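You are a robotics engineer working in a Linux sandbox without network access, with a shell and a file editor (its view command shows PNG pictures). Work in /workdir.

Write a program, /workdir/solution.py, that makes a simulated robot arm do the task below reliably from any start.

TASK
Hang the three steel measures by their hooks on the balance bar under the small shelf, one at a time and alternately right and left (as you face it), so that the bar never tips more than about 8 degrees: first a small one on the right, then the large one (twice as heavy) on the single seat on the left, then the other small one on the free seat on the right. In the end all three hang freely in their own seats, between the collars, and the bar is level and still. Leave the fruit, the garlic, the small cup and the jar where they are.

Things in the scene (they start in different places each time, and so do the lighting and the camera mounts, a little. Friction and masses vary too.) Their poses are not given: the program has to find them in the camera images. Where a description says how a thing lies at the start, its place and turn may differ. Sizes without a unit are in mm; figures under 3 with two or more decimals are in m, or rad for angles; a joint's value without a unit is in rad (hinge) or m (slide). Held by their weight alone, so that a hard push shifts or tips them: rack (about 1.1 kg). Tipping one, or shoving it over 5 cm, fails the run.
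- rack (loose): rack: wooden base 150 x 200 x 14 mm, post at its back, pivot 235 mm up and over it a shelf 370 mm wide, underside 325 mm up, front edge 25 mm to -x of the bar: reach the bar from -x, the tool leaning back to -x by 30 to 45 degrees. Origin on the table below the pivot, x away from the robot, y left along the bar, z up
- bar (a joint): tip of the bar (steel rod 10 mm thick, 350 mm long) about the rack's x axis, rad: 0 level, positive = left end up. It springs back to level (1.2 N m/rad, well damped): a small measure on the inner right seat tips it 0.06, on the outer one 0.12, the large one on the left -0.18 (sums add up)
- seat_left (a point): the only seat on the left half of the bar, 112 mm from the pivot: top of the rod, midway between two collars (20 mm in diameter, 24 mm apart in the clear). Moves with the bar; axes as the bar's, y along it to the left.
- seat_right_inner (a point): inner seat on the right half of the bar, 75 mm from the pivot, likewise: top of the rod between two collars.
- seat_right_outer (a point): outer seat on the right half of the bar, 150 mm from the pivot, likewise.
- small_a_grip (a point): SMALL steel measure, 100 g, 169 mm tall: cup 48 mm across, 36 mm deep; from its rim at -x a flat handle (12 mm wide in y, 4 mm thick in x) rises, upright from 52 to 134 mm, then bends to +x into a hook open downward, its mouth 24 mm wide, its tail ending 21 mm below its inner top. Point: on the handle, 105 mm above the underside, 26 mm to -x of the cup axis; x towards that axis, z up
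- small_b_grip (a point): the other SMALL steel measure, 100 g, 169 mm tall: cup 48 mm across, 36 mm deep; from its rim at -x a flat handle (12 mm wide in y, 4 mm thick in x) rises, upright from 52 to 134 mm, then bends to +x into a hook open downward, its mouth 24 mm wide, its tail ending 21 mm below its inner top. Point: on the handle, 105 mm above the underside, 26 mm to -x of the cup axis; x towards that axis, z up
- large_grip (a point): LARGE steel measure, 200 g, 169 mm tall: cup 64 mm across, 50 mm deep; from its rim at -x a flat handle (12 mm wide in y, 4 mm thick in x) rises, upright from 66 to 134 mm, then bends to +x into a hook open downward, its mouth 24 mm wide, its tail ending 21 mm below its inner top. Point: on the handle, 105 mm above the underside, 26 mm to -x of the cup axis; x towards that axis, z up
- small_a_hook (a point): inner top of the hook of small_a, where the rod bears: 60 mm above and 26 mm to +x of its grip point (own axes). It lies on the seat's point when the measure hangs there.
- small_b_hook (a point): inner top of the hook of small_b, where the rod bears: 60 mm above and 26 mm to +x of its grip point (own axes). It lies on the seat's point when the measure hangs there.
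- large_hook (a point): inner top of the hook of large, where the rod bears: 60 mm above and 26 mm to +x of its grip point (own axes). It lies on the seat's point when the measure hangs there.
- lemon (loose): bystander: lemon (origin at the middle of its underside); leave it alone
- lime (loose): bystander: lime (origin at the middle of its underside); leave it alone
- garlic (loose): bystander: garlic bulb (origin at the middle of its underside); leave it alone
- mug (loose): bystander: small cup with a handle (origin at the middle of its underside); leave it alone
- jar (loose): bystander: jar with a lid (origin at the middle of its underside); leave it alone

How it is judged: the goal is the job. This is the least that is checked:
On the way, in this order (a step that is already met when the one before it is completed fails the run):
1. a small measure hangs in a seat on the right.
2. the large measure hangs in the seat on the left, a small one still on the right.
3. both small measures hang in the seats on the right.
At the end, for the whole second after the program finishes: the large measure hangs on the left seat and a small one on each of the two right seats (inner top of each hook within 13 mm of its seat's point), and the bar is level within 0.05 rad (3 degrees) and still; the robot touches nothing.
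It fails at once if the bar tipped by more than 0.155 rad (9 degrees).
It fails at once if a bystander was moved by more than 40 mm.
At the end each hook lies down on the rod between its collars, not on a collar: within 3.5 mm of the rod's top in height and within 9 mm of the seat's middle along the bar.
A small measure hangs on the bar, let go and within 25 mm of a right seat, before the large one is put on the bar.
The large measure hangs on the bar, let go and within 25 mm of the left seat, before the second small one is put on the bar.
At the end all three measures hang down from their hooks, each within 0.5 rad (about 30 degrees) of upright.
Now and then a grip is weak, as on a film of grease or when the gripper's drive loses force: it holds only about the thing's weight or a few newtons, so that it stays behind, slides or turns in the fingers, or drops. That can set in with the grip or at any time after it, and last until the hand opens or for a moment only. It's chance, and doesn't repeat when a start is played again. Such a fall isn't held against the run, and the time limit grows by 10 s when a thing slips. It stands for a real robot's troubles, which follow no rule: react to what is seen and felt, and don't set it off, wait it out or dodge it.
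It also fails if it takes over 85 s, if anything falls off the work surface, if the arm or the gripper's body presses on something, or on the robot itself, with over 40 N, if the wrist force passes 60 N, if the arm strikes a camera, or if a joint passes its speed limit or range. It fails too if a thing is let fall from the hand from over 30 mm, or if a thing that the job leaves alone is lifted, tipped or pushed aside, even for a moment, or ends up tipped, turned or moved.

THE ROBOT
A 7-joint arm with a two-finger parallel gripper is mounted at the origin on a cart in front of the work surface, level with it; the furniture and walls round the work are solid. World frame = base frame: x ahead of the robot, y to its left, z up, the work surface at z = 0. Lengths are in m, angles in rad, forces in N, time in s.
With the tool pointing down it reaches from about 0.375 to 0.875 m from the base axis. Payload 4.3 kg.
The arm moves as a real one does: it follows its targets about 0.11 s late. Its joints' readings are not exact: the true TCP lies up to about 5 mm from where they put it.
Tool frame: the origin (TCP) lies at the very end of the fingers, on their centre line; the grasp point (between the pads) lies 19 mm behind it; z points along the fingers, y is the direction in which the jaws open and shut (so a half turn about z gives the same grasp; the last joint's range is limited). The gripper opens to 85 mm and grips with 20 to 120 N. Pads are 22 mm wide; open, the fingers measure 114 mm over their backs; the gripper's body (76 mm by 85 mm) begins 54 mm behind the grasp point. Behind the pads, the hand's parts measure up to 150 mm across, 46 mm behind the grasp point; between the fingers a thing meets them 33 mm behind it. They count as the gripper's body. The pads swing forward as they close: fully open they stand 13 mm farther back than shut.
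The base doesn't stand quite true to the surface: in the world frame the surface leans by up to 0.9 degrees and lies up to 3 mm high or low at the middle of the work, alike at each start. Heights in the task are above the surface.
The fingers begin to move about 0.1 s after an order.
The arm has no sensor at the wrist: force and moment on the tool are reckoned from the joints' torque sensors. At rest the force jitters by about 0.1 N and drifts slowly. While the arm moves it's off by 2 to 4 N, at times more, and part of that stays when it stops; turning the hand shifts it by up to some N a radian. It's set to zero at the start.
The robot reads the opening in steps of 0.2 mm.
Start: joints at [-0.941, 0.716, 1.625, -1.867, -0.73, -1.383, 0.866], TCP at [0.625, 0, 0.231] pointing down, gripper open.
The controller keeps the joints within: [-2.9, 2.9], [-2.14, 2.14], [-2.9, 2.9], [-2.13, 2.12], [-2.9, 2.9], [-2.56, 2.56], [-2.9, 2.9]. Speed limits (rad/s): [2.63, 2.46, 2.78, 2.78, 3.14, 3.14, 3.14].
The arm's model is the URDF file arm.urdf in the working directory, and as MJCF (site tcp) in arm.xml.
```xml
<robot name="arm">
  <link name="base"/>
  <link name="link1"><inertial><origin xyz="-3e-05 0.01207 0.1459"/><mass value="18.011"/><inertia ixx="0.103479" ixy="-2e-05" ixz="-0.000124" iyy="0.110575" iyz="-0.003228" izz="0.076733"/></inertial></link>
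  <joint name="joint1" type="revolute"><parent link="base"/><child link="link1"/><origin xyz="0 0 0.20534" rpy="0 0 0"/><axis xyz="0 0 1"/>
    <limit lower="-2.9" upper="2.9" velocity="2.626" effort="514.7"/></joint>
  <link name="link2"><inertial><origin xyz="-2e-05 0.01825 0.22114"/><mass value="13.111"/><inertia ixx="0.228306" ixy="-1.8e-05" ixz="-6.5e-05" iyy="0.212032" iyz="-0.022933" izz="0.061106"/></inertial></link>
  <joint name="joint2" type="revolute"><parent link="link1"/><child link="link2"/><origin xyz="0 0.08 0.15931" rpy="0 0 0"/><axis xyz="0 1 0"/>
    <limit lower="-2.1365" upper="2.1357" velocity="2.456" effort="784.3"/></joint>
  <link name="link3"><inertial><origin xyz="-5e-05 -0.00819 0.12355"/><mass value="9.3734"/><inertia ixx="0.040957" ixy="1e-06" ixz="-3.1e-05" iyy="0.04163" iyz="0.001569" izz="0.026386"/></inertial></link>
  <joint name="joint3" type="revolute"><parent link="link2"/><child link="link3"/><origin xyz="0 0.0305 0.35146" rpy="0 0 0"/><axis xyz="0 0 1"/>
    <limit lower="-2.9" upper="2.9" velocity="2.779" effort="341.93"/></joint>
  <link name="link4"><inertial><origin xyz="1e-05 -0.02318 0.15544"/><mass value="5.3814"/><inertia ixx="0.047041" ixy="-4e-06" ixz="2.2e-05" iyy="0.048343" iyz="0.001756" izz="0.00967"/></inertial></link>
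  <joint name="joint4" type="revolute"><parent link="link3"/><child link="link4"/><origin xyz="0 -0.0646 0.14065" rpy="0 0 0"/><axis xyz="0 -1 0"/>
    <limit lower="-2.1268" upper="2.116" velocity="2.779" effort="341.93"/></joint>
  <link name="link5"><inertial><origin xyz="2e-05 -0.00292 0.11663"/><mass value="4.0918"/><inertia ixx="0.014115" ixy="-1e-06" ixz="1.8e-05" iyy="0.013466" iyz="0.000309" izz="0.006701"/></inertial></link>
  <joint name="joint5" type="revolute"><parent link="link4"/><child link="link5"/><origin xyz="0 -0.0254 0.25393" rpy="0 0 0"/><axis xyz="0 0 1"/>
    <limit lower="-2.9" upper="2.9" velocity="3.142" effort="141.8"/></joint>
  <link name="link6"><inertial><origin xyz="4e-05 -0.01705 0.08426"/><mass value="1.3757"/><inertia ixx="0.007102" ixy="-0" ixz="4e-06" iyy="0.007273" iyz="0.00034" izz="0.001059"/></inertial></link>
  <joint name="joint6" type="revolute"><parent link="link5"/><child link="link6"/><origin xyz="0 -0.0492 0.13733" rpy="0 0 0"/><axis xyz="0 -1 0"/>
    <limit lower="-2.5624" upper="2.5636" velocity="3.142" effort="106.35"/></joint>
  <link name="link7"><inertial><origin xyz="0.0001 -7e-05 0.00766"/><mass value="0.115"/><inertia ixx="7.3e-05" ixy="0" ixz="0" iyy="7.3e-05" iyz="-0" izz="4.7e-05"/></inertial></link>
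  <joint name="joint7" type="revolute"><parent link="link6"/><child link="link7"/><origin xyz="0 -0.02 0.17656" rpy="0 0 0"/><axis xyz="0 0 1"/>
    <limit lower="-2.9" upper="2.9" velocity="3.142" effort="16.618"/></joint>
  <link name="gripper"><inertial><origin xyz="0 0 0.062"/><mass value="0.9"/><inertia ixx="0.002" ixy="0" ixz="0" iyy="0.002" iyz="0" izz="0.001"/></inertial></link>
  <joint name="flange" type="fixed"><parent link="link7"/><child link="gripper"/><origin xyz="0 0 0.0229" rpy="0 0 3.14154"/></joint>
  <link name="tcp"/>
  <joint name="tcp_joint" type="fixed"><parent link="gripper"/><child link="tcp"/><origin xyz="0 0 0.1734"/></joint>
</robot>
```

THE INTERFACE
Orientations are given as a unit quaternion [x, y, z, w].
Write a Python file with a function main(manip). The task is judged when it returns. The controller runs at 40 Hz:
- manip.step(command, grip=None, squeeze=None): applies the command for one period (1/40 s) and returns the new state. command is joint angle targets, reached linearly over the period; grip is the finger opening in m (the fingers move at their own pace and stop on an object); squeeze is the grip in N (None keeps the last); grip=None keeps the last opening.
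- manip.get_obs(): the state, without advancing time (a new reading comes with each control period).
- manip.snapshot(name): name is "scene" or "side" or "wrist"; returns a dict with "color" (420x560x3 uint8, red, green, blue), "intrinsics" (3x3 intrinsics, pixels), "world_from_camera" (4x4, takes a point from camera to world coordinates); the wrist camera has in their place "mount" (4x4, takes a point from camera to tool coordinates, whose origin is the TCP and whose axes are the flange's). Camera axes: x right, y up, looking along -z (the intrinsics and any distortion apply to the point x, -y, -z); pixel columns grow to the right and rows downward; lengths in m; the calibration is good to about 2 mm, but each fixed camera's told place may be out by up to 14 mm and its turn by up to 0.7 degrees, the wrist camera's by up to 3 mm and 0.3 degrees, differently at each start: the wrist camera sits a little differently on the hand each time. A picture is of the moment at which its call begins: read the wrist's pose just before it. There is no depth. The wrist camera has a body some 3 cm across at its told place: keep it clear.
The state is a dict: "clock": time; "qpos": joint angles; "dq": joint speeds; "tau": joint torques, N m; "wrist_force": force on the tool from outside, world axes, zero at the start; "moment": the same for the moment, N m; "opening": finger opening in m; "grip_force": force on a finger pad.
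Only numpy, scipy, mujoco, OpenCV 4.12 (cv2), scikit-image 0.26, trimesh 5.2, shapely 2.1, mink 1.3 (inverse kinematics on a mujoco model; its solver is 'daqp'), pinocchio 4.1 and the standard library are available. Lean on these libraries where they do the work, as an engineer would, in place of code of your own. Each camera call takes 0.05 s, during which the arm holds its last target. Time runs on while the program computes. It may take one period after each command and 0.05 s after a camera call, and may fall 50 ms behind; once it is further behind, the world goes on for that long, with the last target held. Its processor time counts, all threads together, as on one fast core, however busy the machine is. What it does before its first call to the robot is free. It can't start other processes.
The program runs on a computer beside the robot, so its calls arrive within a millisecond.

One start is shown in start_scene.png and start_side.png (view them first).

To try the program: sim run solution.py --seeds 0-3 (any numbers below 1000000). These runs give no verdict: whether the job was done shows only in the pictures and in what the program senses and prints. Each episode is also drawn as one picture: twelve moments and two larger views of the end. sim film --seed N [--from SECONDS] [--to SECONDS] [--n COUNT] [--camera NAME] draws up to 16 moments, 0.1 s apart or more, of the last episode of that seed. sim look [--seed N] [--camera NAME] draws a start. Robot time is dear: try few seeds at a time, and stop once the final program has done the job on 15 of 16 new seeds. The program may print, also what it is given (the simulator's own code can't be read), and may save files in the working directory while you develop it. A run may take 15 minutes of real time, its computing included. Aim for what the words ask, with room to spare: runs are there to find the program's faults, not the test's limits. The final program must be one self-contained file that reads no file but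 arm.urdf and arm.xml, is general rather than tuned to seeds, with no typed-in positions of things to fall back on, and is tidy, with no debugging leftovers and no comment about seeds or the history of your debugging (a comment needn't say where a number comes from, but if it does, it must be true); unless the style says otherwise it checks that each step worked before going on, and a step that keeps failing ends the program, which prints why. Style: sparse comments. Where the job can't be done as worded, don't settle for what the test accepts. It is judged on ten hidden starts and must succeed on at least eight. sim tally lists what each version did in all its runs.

```bash
cd /workdir; ls -la; cat arm.xml; sim --help; nproc
```

View /workdir/start_scene.png

View /workdir/start_side.png

```text
total 692
drwxr-xr-x  3 agent agent   4096 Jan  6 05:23 .
drwxr-xr-x 23 root  root    4096 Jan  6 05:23 ..
-rw-r--r--  1 agent agent   3497 Jan  1  1970 arm.urdf
-rw-r--r--  1 agent agent   2430 Jan  1  1970 arm.xml
drwxr-xr-x  2 agent agent   4096 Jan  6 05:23 pics
-rw-r--r--  1 agent agent 322236 Jan  1  1970 start_scene.png
-rw-r--r--  1 agent agent 362654 Jan  1  1970 start_side.png
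<mujoco model="arm">
  <compiler angle="radian" eulerseq="XYZ"/>
  <worldbody>
    <body name="link1" pos="0 0 0.20534" euler="0 0 0">
      <joint name="joint1" axis="0 0 1" range="-2.9 2.9" armature="33.3"/>
      <inertial pos="-3e-05 0.01207 0.1459" mass="18.011" fullinertia="0.103479 0.110575 0.076733 -2e-05 -0.000124 -0.003228"/>
      <body name="link2" pos="0 0.08 0.15931" euler="0 0 0">
        <joint name="joint2" axis="0 1 0" range="-2.1365 2.1357" armature="64.1"/>
        <inertial pos="-2e-05 0.01825 0.22114" mass="13.111" fullinertia="0.228306 0.212032 0.061106 -1.8e-05 -6.5e-05 -0.022933"/>
        <body name="link3" pos="0 0.0305 0.35146" euler="0 0 0">
          <joint name="joint3" axis="0 0 1" range="-2.9 2.9" armature="18.8"/>
          <inertial pos="-5e-05 -0.00819 0.12355" mass="9.3734" fullinertia="0.040957 0.04163 0.026386 1e-06 -3.1e-05 0.001569"/>
          <body name="link4" pos="0 -0.0646 0.14065" euler="0 0 0">
            <joint name="joint4" axis="0 -1 0" range="-2.1268 2.116" armature="18.7"/>
            <inertial pos="1e-05 -0.02318 0.15544" mass="5.3814" fullinertia="0.047041 0.048343 0.00967 -4e-06 2.2e-05 0.001756"/>
            <body name="link5" pos="0 -0.0254 0.25393" euler="0 0 0">
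              <joint name="joint5" axis="0 0 1" range="-2.9 2.9" armature="3.79"/>
              <inertial pos="2e-05 -0.00292 0.11663" mass="4.0918" fullinertia="0.014115 0.013466 0.006701 -1e-06 1.8e-05 0.000309"/>
              <body name="link6" pos="0 -0.0492 0.13733" euler="0 0 0">
                <joint name="joint6" axis="0 -1 0" range="-2.5624 2.5636" armature="2.15"/>
                <inertial pos="4e-05 -0.01705 0.08426" mass="1.3757" fullinertia="0.007102 0.007273 0.001059 -0 4e-06 0.00034"/>
                <body name="link7" pos="0 -0.02 0.17656" euler="0 0 0">
                  <joint name="joint7" axis="0 0 1" range="-2.9 2.9" armature="0.109"/>
                  <inertial pos="0.0001 -7e-05 0.00766" mass="0.115" fullinertia="7.3e-05 7.3e-05 4.7e-05 0 0 -0"/>
                  <body name="gripper" pos="0 0 0.0229" euler="0 0 3.14154">
                    <inertial pos="0 0 0.062" mass="0.9" diaginertia="0.002 0.002 0.001"/>
                    <site name="tcp" pos="0 0 0.1734"/>
                  </body>
                </body>
              </body>
            </body>
          </body>
        </body>
      </body>
    </body>
  </worldbody>
</mujoco>usage: sim [-h] {run,look,film,tally} ...

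positional arguments:
  {run,look,film,tally}

options:
  -h, --help            show this help message and exit
4
```

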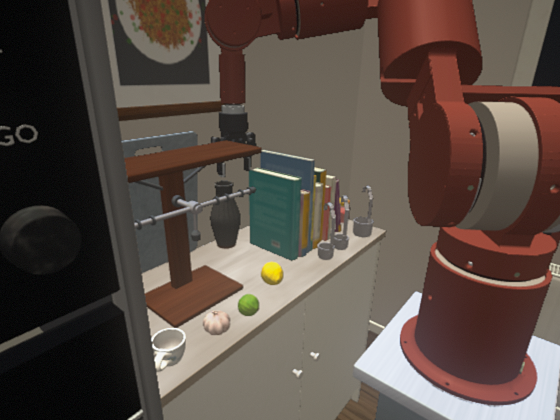

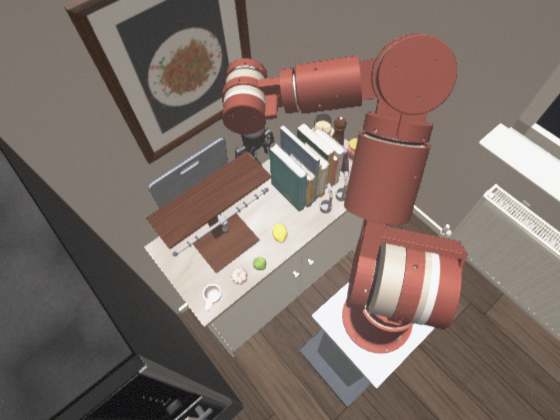

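```bash
cd /workdir; sim run --help; sim look --help; sim film --help; sim tally; for s in 0 1 2 3; do sim look --seed $s; done; sim look --seed 0 --camera wrist; ls pics
```

```text
usage: sim run [-h] [--seeds SEEDS] [--film] program

positional arguments:
  program

options:
  -h, --help     show this help message and exit
  --seeds SEEDS
  --film
usage: sim look [-h] [--seed SEED] [--camera CAMERA]

options:
  -h, --help       show this help message and exit
  --seed SEED
  --camera CAMERA
usage: sim film [-h] [--seed SEED] [--from START] [--to STOP] [--n N]
                [--camera CAMERA]

options:
  -h, --help       show this help message and exit
  --seed SEED
  --from START
  --to STOP
  --n N
  --camera CAMERA
no runs yet
picture: /workdir/pics/look_1.png
picture: /workdir/pics/look_2.png
picture: /workdir/pics/look_3.png
picture: /workdir/pics/look_4.png
picture: /workdir/pics/look_5.png
look_1.png
look_2.png
look_3.png
look_4.png
look_5.png
```

View /workdir/pics/look_1.png

View /workdir/pics/look_2.png

View /workdir/pics/look_3.png

View /workdir/pics/look_4.png

View /workdir/pics/look_5.png

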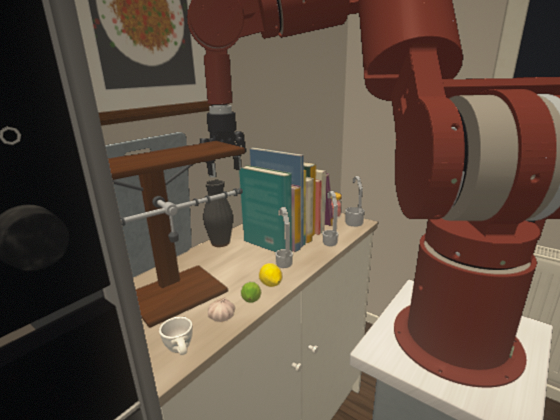

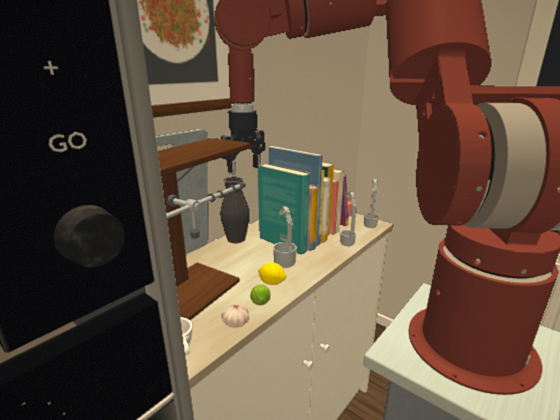

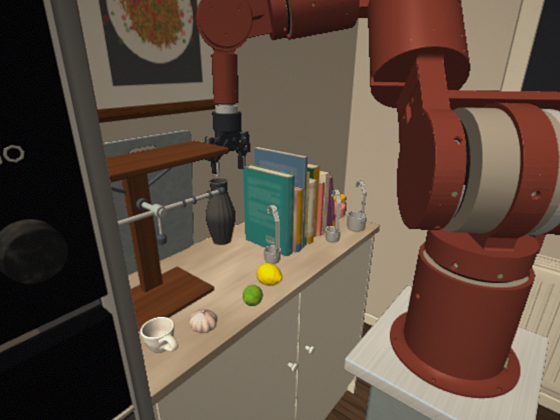

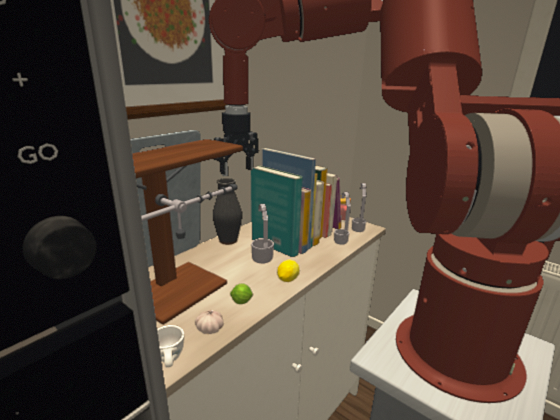

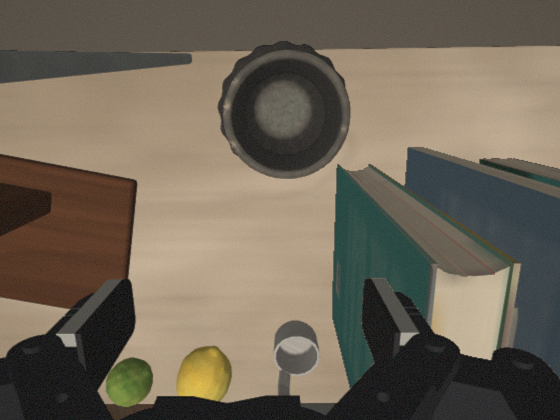

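```bash
cd /workdir; mkdir -p dev; cat > dev/p0.py <<'E'
import numpy as np, pickle, time
def main(m):
    np.set_printoptions(precision=4,suppress=True)
    o=m.get_obs(); print(o)
    d={n:m.snapshot(n) for n in ['scene','side','wrist']}
    for n in d: print(n,{k:v for k,v in d[n].items() if k!='color'})
    pickle.dump((o,d),open('dev/p0.pkl','wb'))
E
sim run dev/p0.py --seeds 0; ls dev pics
```

```text
seed 0: ran (1.45 s)
  peaks (forces smoothed over 0.04 s; joint_speed as a share of its limit): {'wrist_N': 0.04, 'joint_speed': 0.0}
  printed:
    {'clock': 0.0, 'qpos': array([-0.9414,  0.7162,  1.6244, -1.8671, -0.7299, -1.3834,  0.8659]), 'dq': array([-0.004 , -0.0016, -0.0033, -0.0002,  0.002 ,  0.0063,  0.0006]), 'tau': array([  0.505 , -87.9462,  26.7195,  29.219 ,  -1.6557,   0.0317,
             0.0177]), 'wrist_force': array([0., 0., 0.]), 'moment': array([-0.0022, -0.0014, -0.0033]), 'grip_force': 0.0, 'opening': 0.08535999999999999}
    scene {'intrinsics': array([[355.7164,   0.    , 278.114 ],
           [  0.    , 355.7164, 214.8141],
           [  0.    ,   0.    ,   1.    ]]), 'world_from_camera': array([[-0.7932,  0.2241, -0.5663, -0.0758],
           [-0.6087, -0.3224,  0.725 ,  0.6416],
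           [-0.0201,  0.9197,  0.3921,  0.5131],
           [ 0.    ,  0.    ,  0.    ,  1.    ]])}
    side {'intrinsics': array([[402.6214,   0.    , 284.5476],
           [  0.    , 402.6214, 208.0576],
           [  0.    ,   0.    ,   1.    ]]), 'world_from_camera': array([[-0.675 ,  0.6392, -0.3684, -0.0651],
           [-0.7378, -0.5861,  0.3349,  0.4601],
           [-0.0019,  0.4979,  0.8673,  1.3672],
           [ 0.    ,  0.    ,  0.    ,  1.    ]])}
    wrist {'intrinsics': array([[382.8206,   0.    , 276.6875],
           [  0.    , 382.8206, 211.3843],
           [  0.    ,   0.    ,   1.    ]]), 'mount': array([[-0.0004,  0.9618,  0.2739,  0.0695],
           [ 1.    ,  0.0003,  0.0005,  0.0115],
           [ 0.0004,  0.2739, -0.9618, -0.1436],
           [ 0.    ,  0.    ,  0.    ,  1.    ]])}
1 run
dev:
p0.pkl
p0.py

pics:
look_1.png
look_2.png
look_3.png
look_4.png
look_5.png
```

```bash
cd /workdir; cat > dev/g.py <<'E'
import numpy as np, pickle, cv2, mujoco
np.set_printoptions(precision=3,suppress=True)
o,d=pickle.load(open('dev/p0.pkl','rb'))
for n in d: cv2.imwrite(f'dev/{n}.png',cv2.resize(d[n]['color'][...,::-1],None,fx=3,fy=3,interpolation=cv2.INTER_CUBIC))
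def ray(n,u,v):
    K=d[n]['intrinsics'];T=d[n]['world_from_camera']
    r=np.array([(u-K[0,2])/K[0,0],-(v-K[1,2])/K[1,1],-1]);return T[:3,3],T[:3,:3]@r
def pl(n,u,v,z=0):
    c,r=ray(n,u,v);return c+r*(z-c[2])/r[2]
if __name__=='__main__':
  for nm,p in dict(m1=(284,263),m2=(330,242),m3=(354,222),corner=(378,224),edge=(165,392),lemon=(270,282),mug=(177,346),base=(227,290),base2=(150,326),book=(275,251),book2=(245,241),vase=(219,244)).items(): print(nm,pl('scene',*p))
E
python dev/g.py
```

View /workdir/dev/scene.png

View /workdir/dev/side.png

```text
m1 [ 0.443 -0.045  0.   ]
m2 [ 0.402 -0.229  0.   ]
m3 [ 0.41  -0.407  0.   ]
corner [ 0.335 -0.439  0.   ]
edge [0.354 0.416 0.   ]
lemon [0.416 0.051 0.   ]
mug [0.426 0.335 0.   ]
base [0.481 0.141 0.   ]
base2 [0.521 0.333 0.   ]
book [ 0.506 -0.084  0.   ]
book2 [ 0.623 -0.081  0.   ]
vase [ 0.676 -0.019  0.   ]
```

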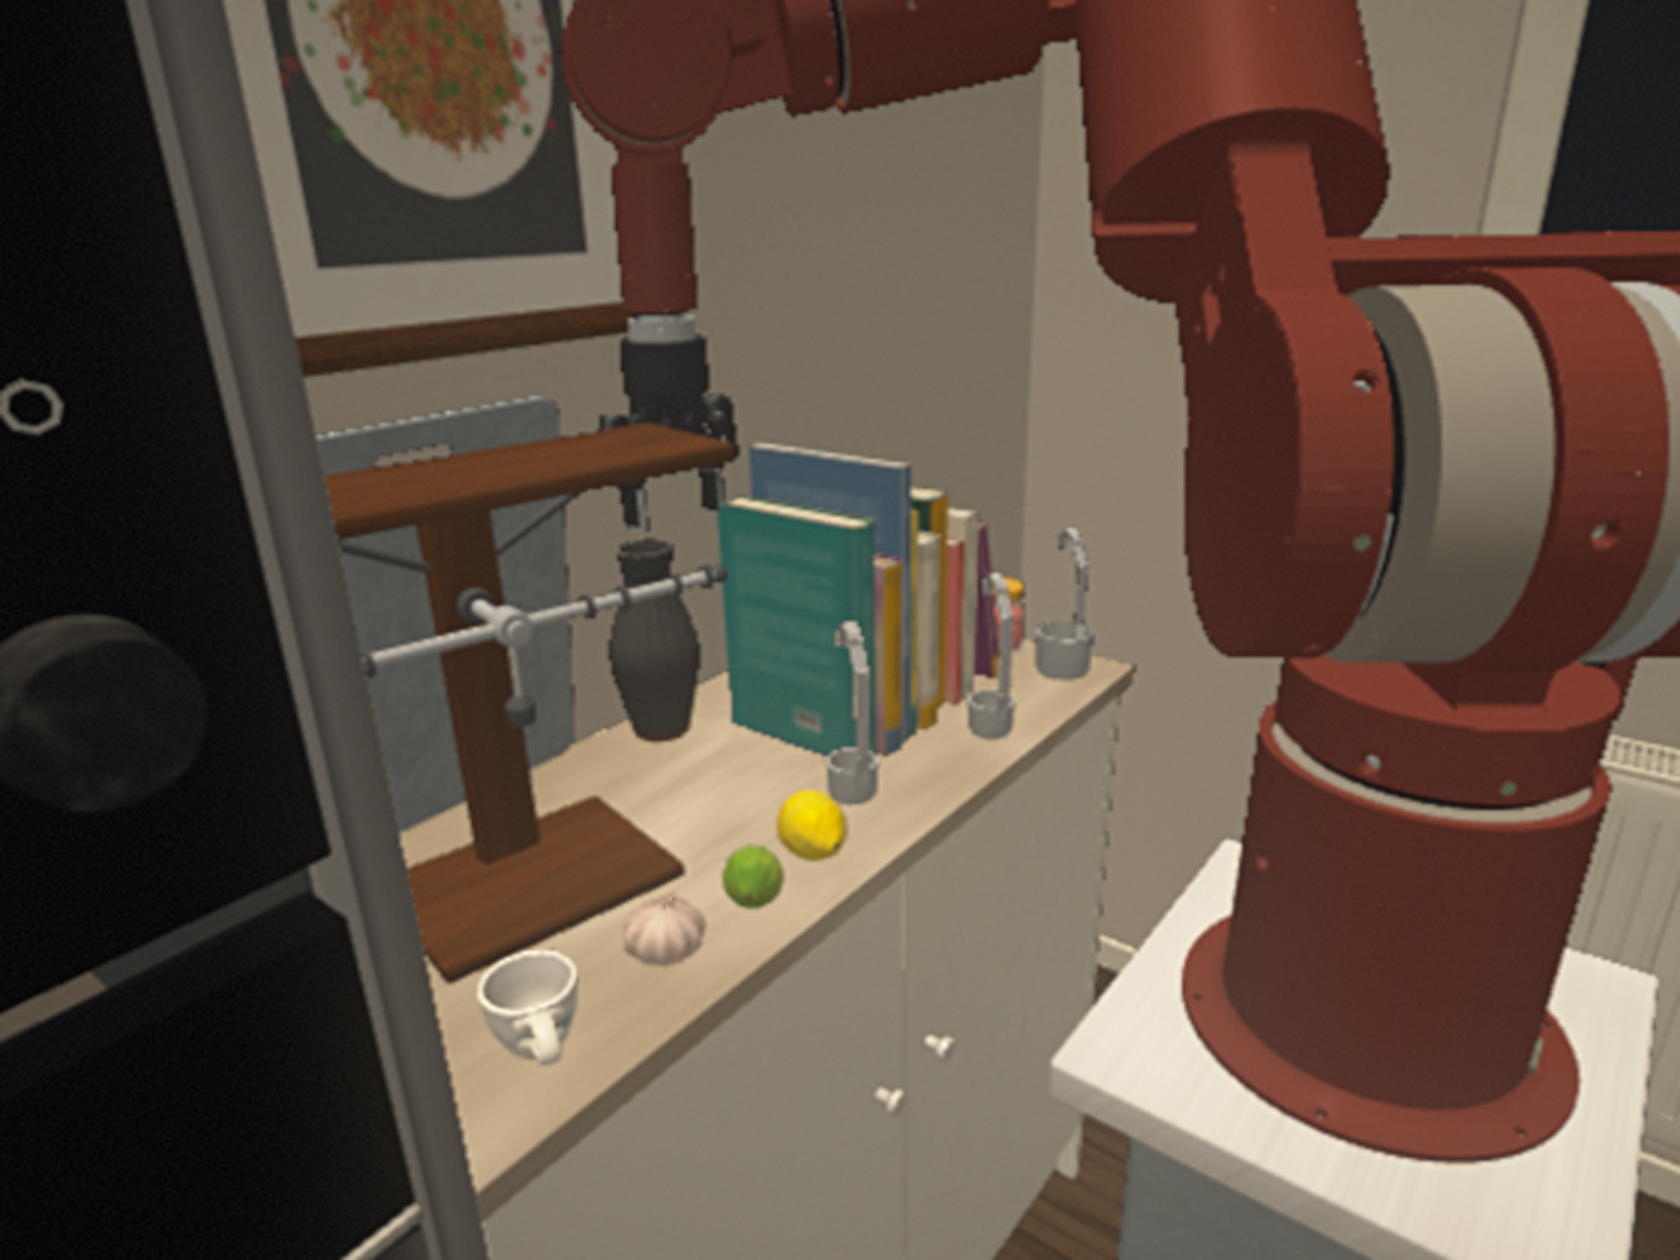

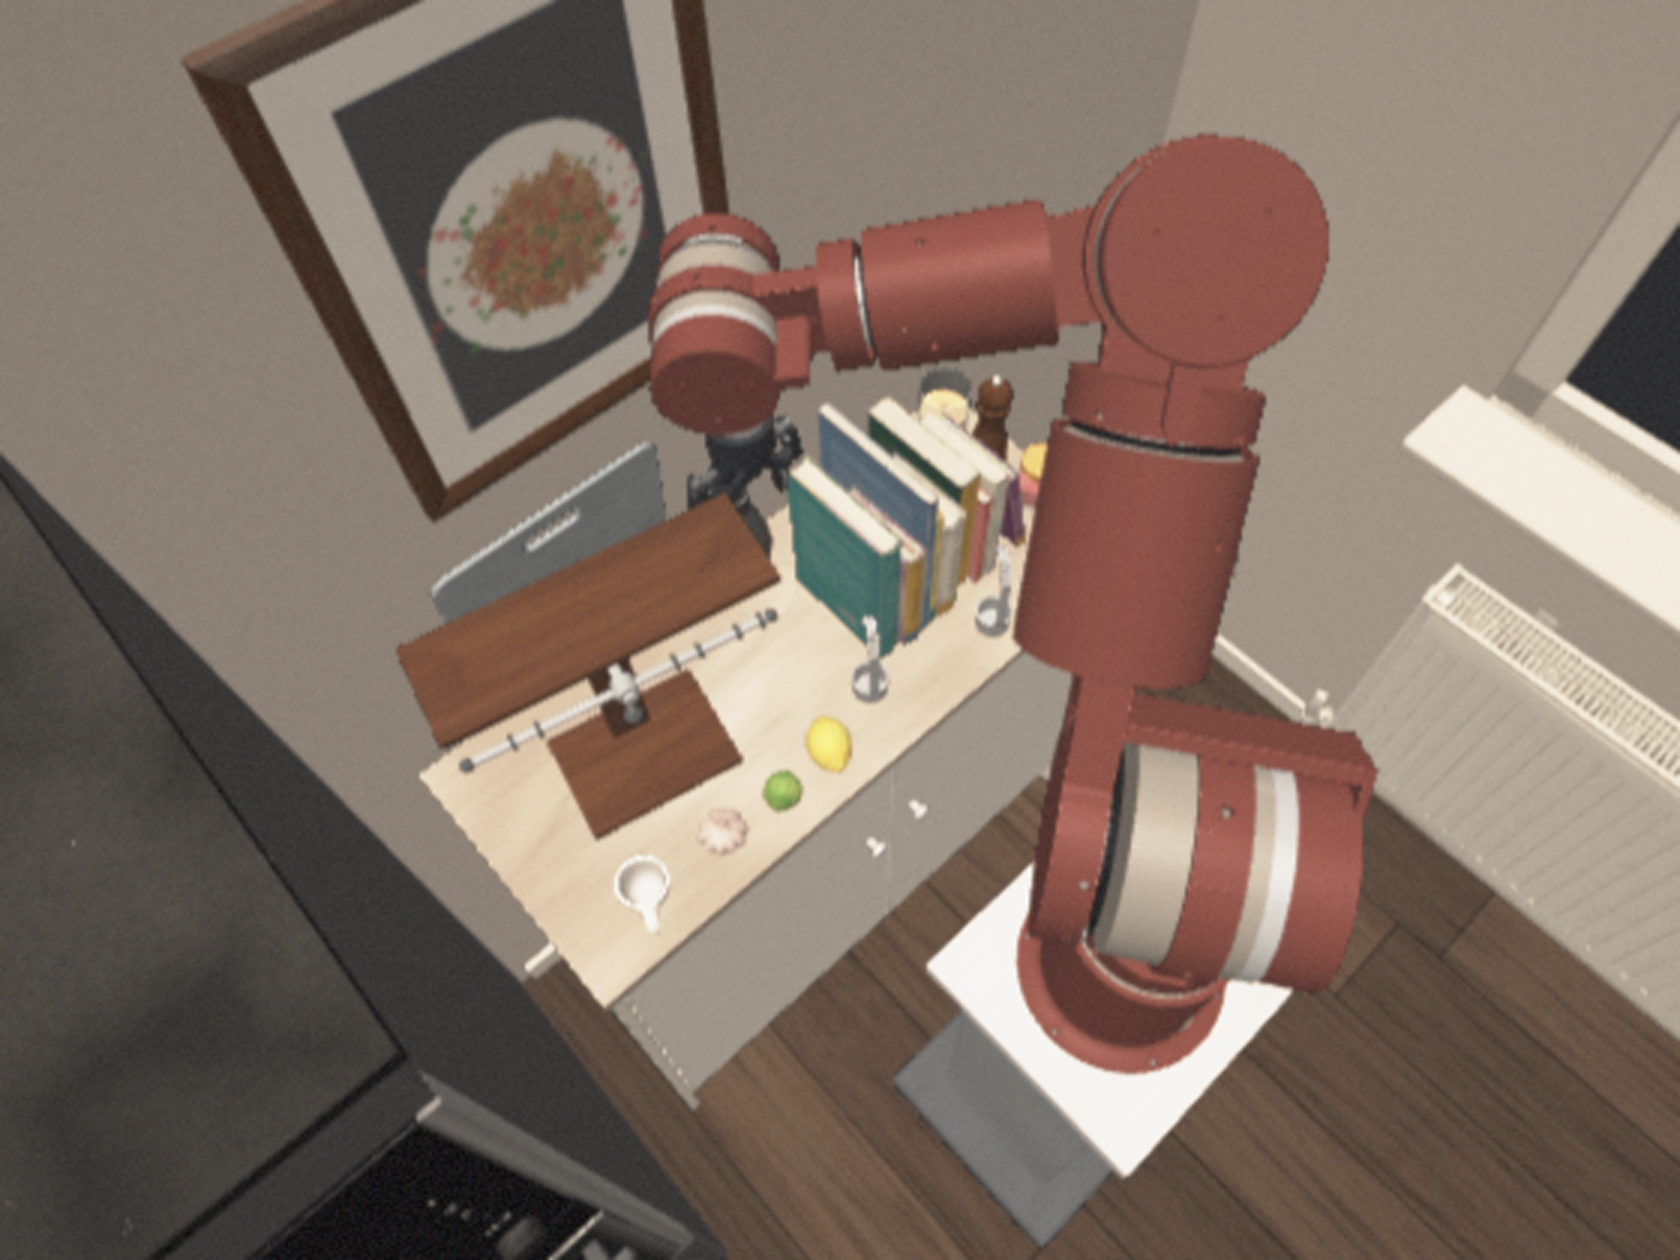

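```bash
cd /workdir; cat > dev/k.py <<'E'
import numpy as np, mujoco
from scipy.optimize import least_squares
from scipy.spatial.transform import Rotation as Rot
np.set_printoptions(precision=3,suppress=True,linewidth=150)
M=mujoco.MjModel.from_xml_path('arm.xml');D=mujoco.MjData(M)
lo,hi=M.jnt_range.T
def fk(q):
    D.qpos[:]=q;mujoco.mj_kinematics(M,D);T=np.eye(4);T[:3,:3]=D.site_xmat[0].reshape(3,3);T[:3,3]=D.site_xpos[0];return T
def toolR(yaw,lean,flip=False):
    s,c=np.sin(lean),np.cos(lean)
    R=np.array([[c,0,s],[0,-1,0],[s,0,-c]])
    if flip:R=R@np.diag([-1,-1,1])
    return Rot.from_euler('z',yaw).as_matrix()@R
def ik(p,R,q,mg=0.04,n=80):
    q=q.copy();J=np.zeros((6,7))
    for i in range(n):
        T=fk(q);mujoco.mj_comPos(M,D);mujoco.mj_jacSite(M,D,J[:3],J[3:],0)
        e=np.r_[p-T[:3,3],0.3*Rot.from_matrix(R@T[:3,:3].T).as_rotvec()]
        if np.linalg.norm(e)<1e-4:return q
        Jw=J*np.r_[1,1,1,.3,.3,.3][:,None]
        dq=Jw.T@np.linalg.solve(Jw@Jw.T+1e-4*np.eye(6),e)
        b=((q>=hi-mg)&(dq>0))|((q<=lo+mg)&(dq<0))
        if b.any():
            Jw[:,b]=0;dq=Jw.T@np.linalg.solve(Jw@Jw.T+1e-4*np.eye(6),e)
        q=np.clip(q+dq*min(1,0.4/np.abs(dq).max()),lo+mg,hi-mg)
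if __name__=='__main__':
  rng=np.random.default_rng(0)
  for name,g,yaw in [('m1',(0.417,-0.045,0.12),0),('m1b',(0.38,-0.045,0.12),0),('m2',(0.376,-0.23,.12),0),('m2',(0.376,-0.23,.12),-.4),('m3',(.385,-.41,.12),0),('m3',(.385,-.41,.12),-.4),('ro',(.52,.08,.195),-.17),('l',(.56,.33,.195),-.17)]:
    for lean in (10,20,30,37,45):
        R=toolR(yaw,np.radians(lean));p=np.array(g)+R[:,2]*.019
        S=[q for q in (ik(p,R,rng.uniform(lo,hi)) for _ in range(60)) if q is not None]
        S=[q for q in S if q[3]<0]
        S.sort(key=lambda q:abs(q[1]))
        print(name,yaw,lean,len(S),S[0] if S else '')
E
python dev/k.py
```

```text
m1 0 10 4 [ 0.393  0.603 -0.556 -2.075  0.75  -0.469 -0.717]
m1 0 20 0 
m1 0 30 0 
m1 0 37 0 
m1 0 45 0 
m1b 0 10 7 [ 0.535  0.735 -0.839 -2.087  1.1   -0.616 -1.067]
m1b 0 20 0 
m1b 0 30 0 
m1b 0 37 0 
m1b 0 45 0 
m2 0 10 7 [-0.324  0.505 -0.258 -2.087  0.495 -0.461 -0.975]
m2 0 20 7 [-0.303  0.58  -0.507 -2.086  1.146 -0.544 -1.713]
m2 0 30 0 
m2 0 37 0 
m2 0 45 0 
m2 -0.4 10 4 [-0.178  0.54  -0.369 -2.087  0.515 -0.417 -0.541]
m2 -0.4 20 11 [-0.02   0.701 -0.769 -2.087  1.369 -0.534 -1.406]
m2 -0.4 30 0 
m2 -0.4 37 0 
m2 -0.4 45 0 
m3 0 10 17 [ 2.339 -0.536 -2.599 -2.    -0.412 -0.54  -0.005]
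m3 0 20 11 [-0.805  0.624 -0.176 -1.823  0.71  -0.608 -1.51 ]
m3 0 30 11 [ 2.385 -0.508 -2.86  -2.064  0.768 -0.18  -1.271]
m3 0 37 5 [-1.499  0.55   0.491 -2.082  0.921 -0.407 -1.939]
m3 0 45 21 [-1.533  0.628  0.372 -2.067  1.238 -0.557 -2.365]
m3 -0.4 10 8 [-1.041  0.498  0.358 -2.041 -0.244 -0.475 -0.128]
m3 -0.4 20 11 [-0.978  0.486  0.206 -2.086  0.161 -0.26  -0.559]
m3 -0.4 30 8 [-0.846  0.579 -0.191 -1.991  1.279 -0.4   -1.748]
m3 -0.4 37 5 [-1.028  0.581 -0.116 -2.087  1.674 -0.468 -2.267]
m3 -0.4 45 11 [-0.773  0.82  -0.599 -2.085  1.971 -0.965 -2.481]
ro -0.17 10 14 [-0.366  0.341  0.486 -2.023  2.815  0.669 -2.646]
ro -0.17 20 8 [ 0.794  0.566 -0.586 -1.947  0.344 -0.414  0.205]
ro -0.17 30 6 [-2.828 -0.336 -2.622 -2.084  2.126  0.706 -1.404]
ro -0.17 37 6 [ 0.987  0.672 -0.824 -2.04   1.346 -0.133 -0.71 ]
ro -0.17 45 0 
l -0.17 10 19 [ 0.116  0.518  0.782 -1.862 -0.658 -0.904  1.399]
l -0.17 20 21 [ 0.147  0.476  0.781 -2.032 -0.946 -0.801  1.707]
l -0.17 30 18 [-2.243 -0.493 -2.734 -2.041 -1.02  -0.866  2.203]
l -0.17 37 20 [-1.684 -0.54   2.65  -1.955  2.446  0.577 -1.348]
l -0.17 45 6 [-2.694 -0.829 -1.989 -2.028 -1.522 -1.551  2.469]
/workdir/dev/k.py:25: RuntimeWarning: divide by zero encountered in scalar divide
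  q=np.clip(q+dq*min(1,0.4/np.abs(dq).max()),lo+mg,hi-mg)
```

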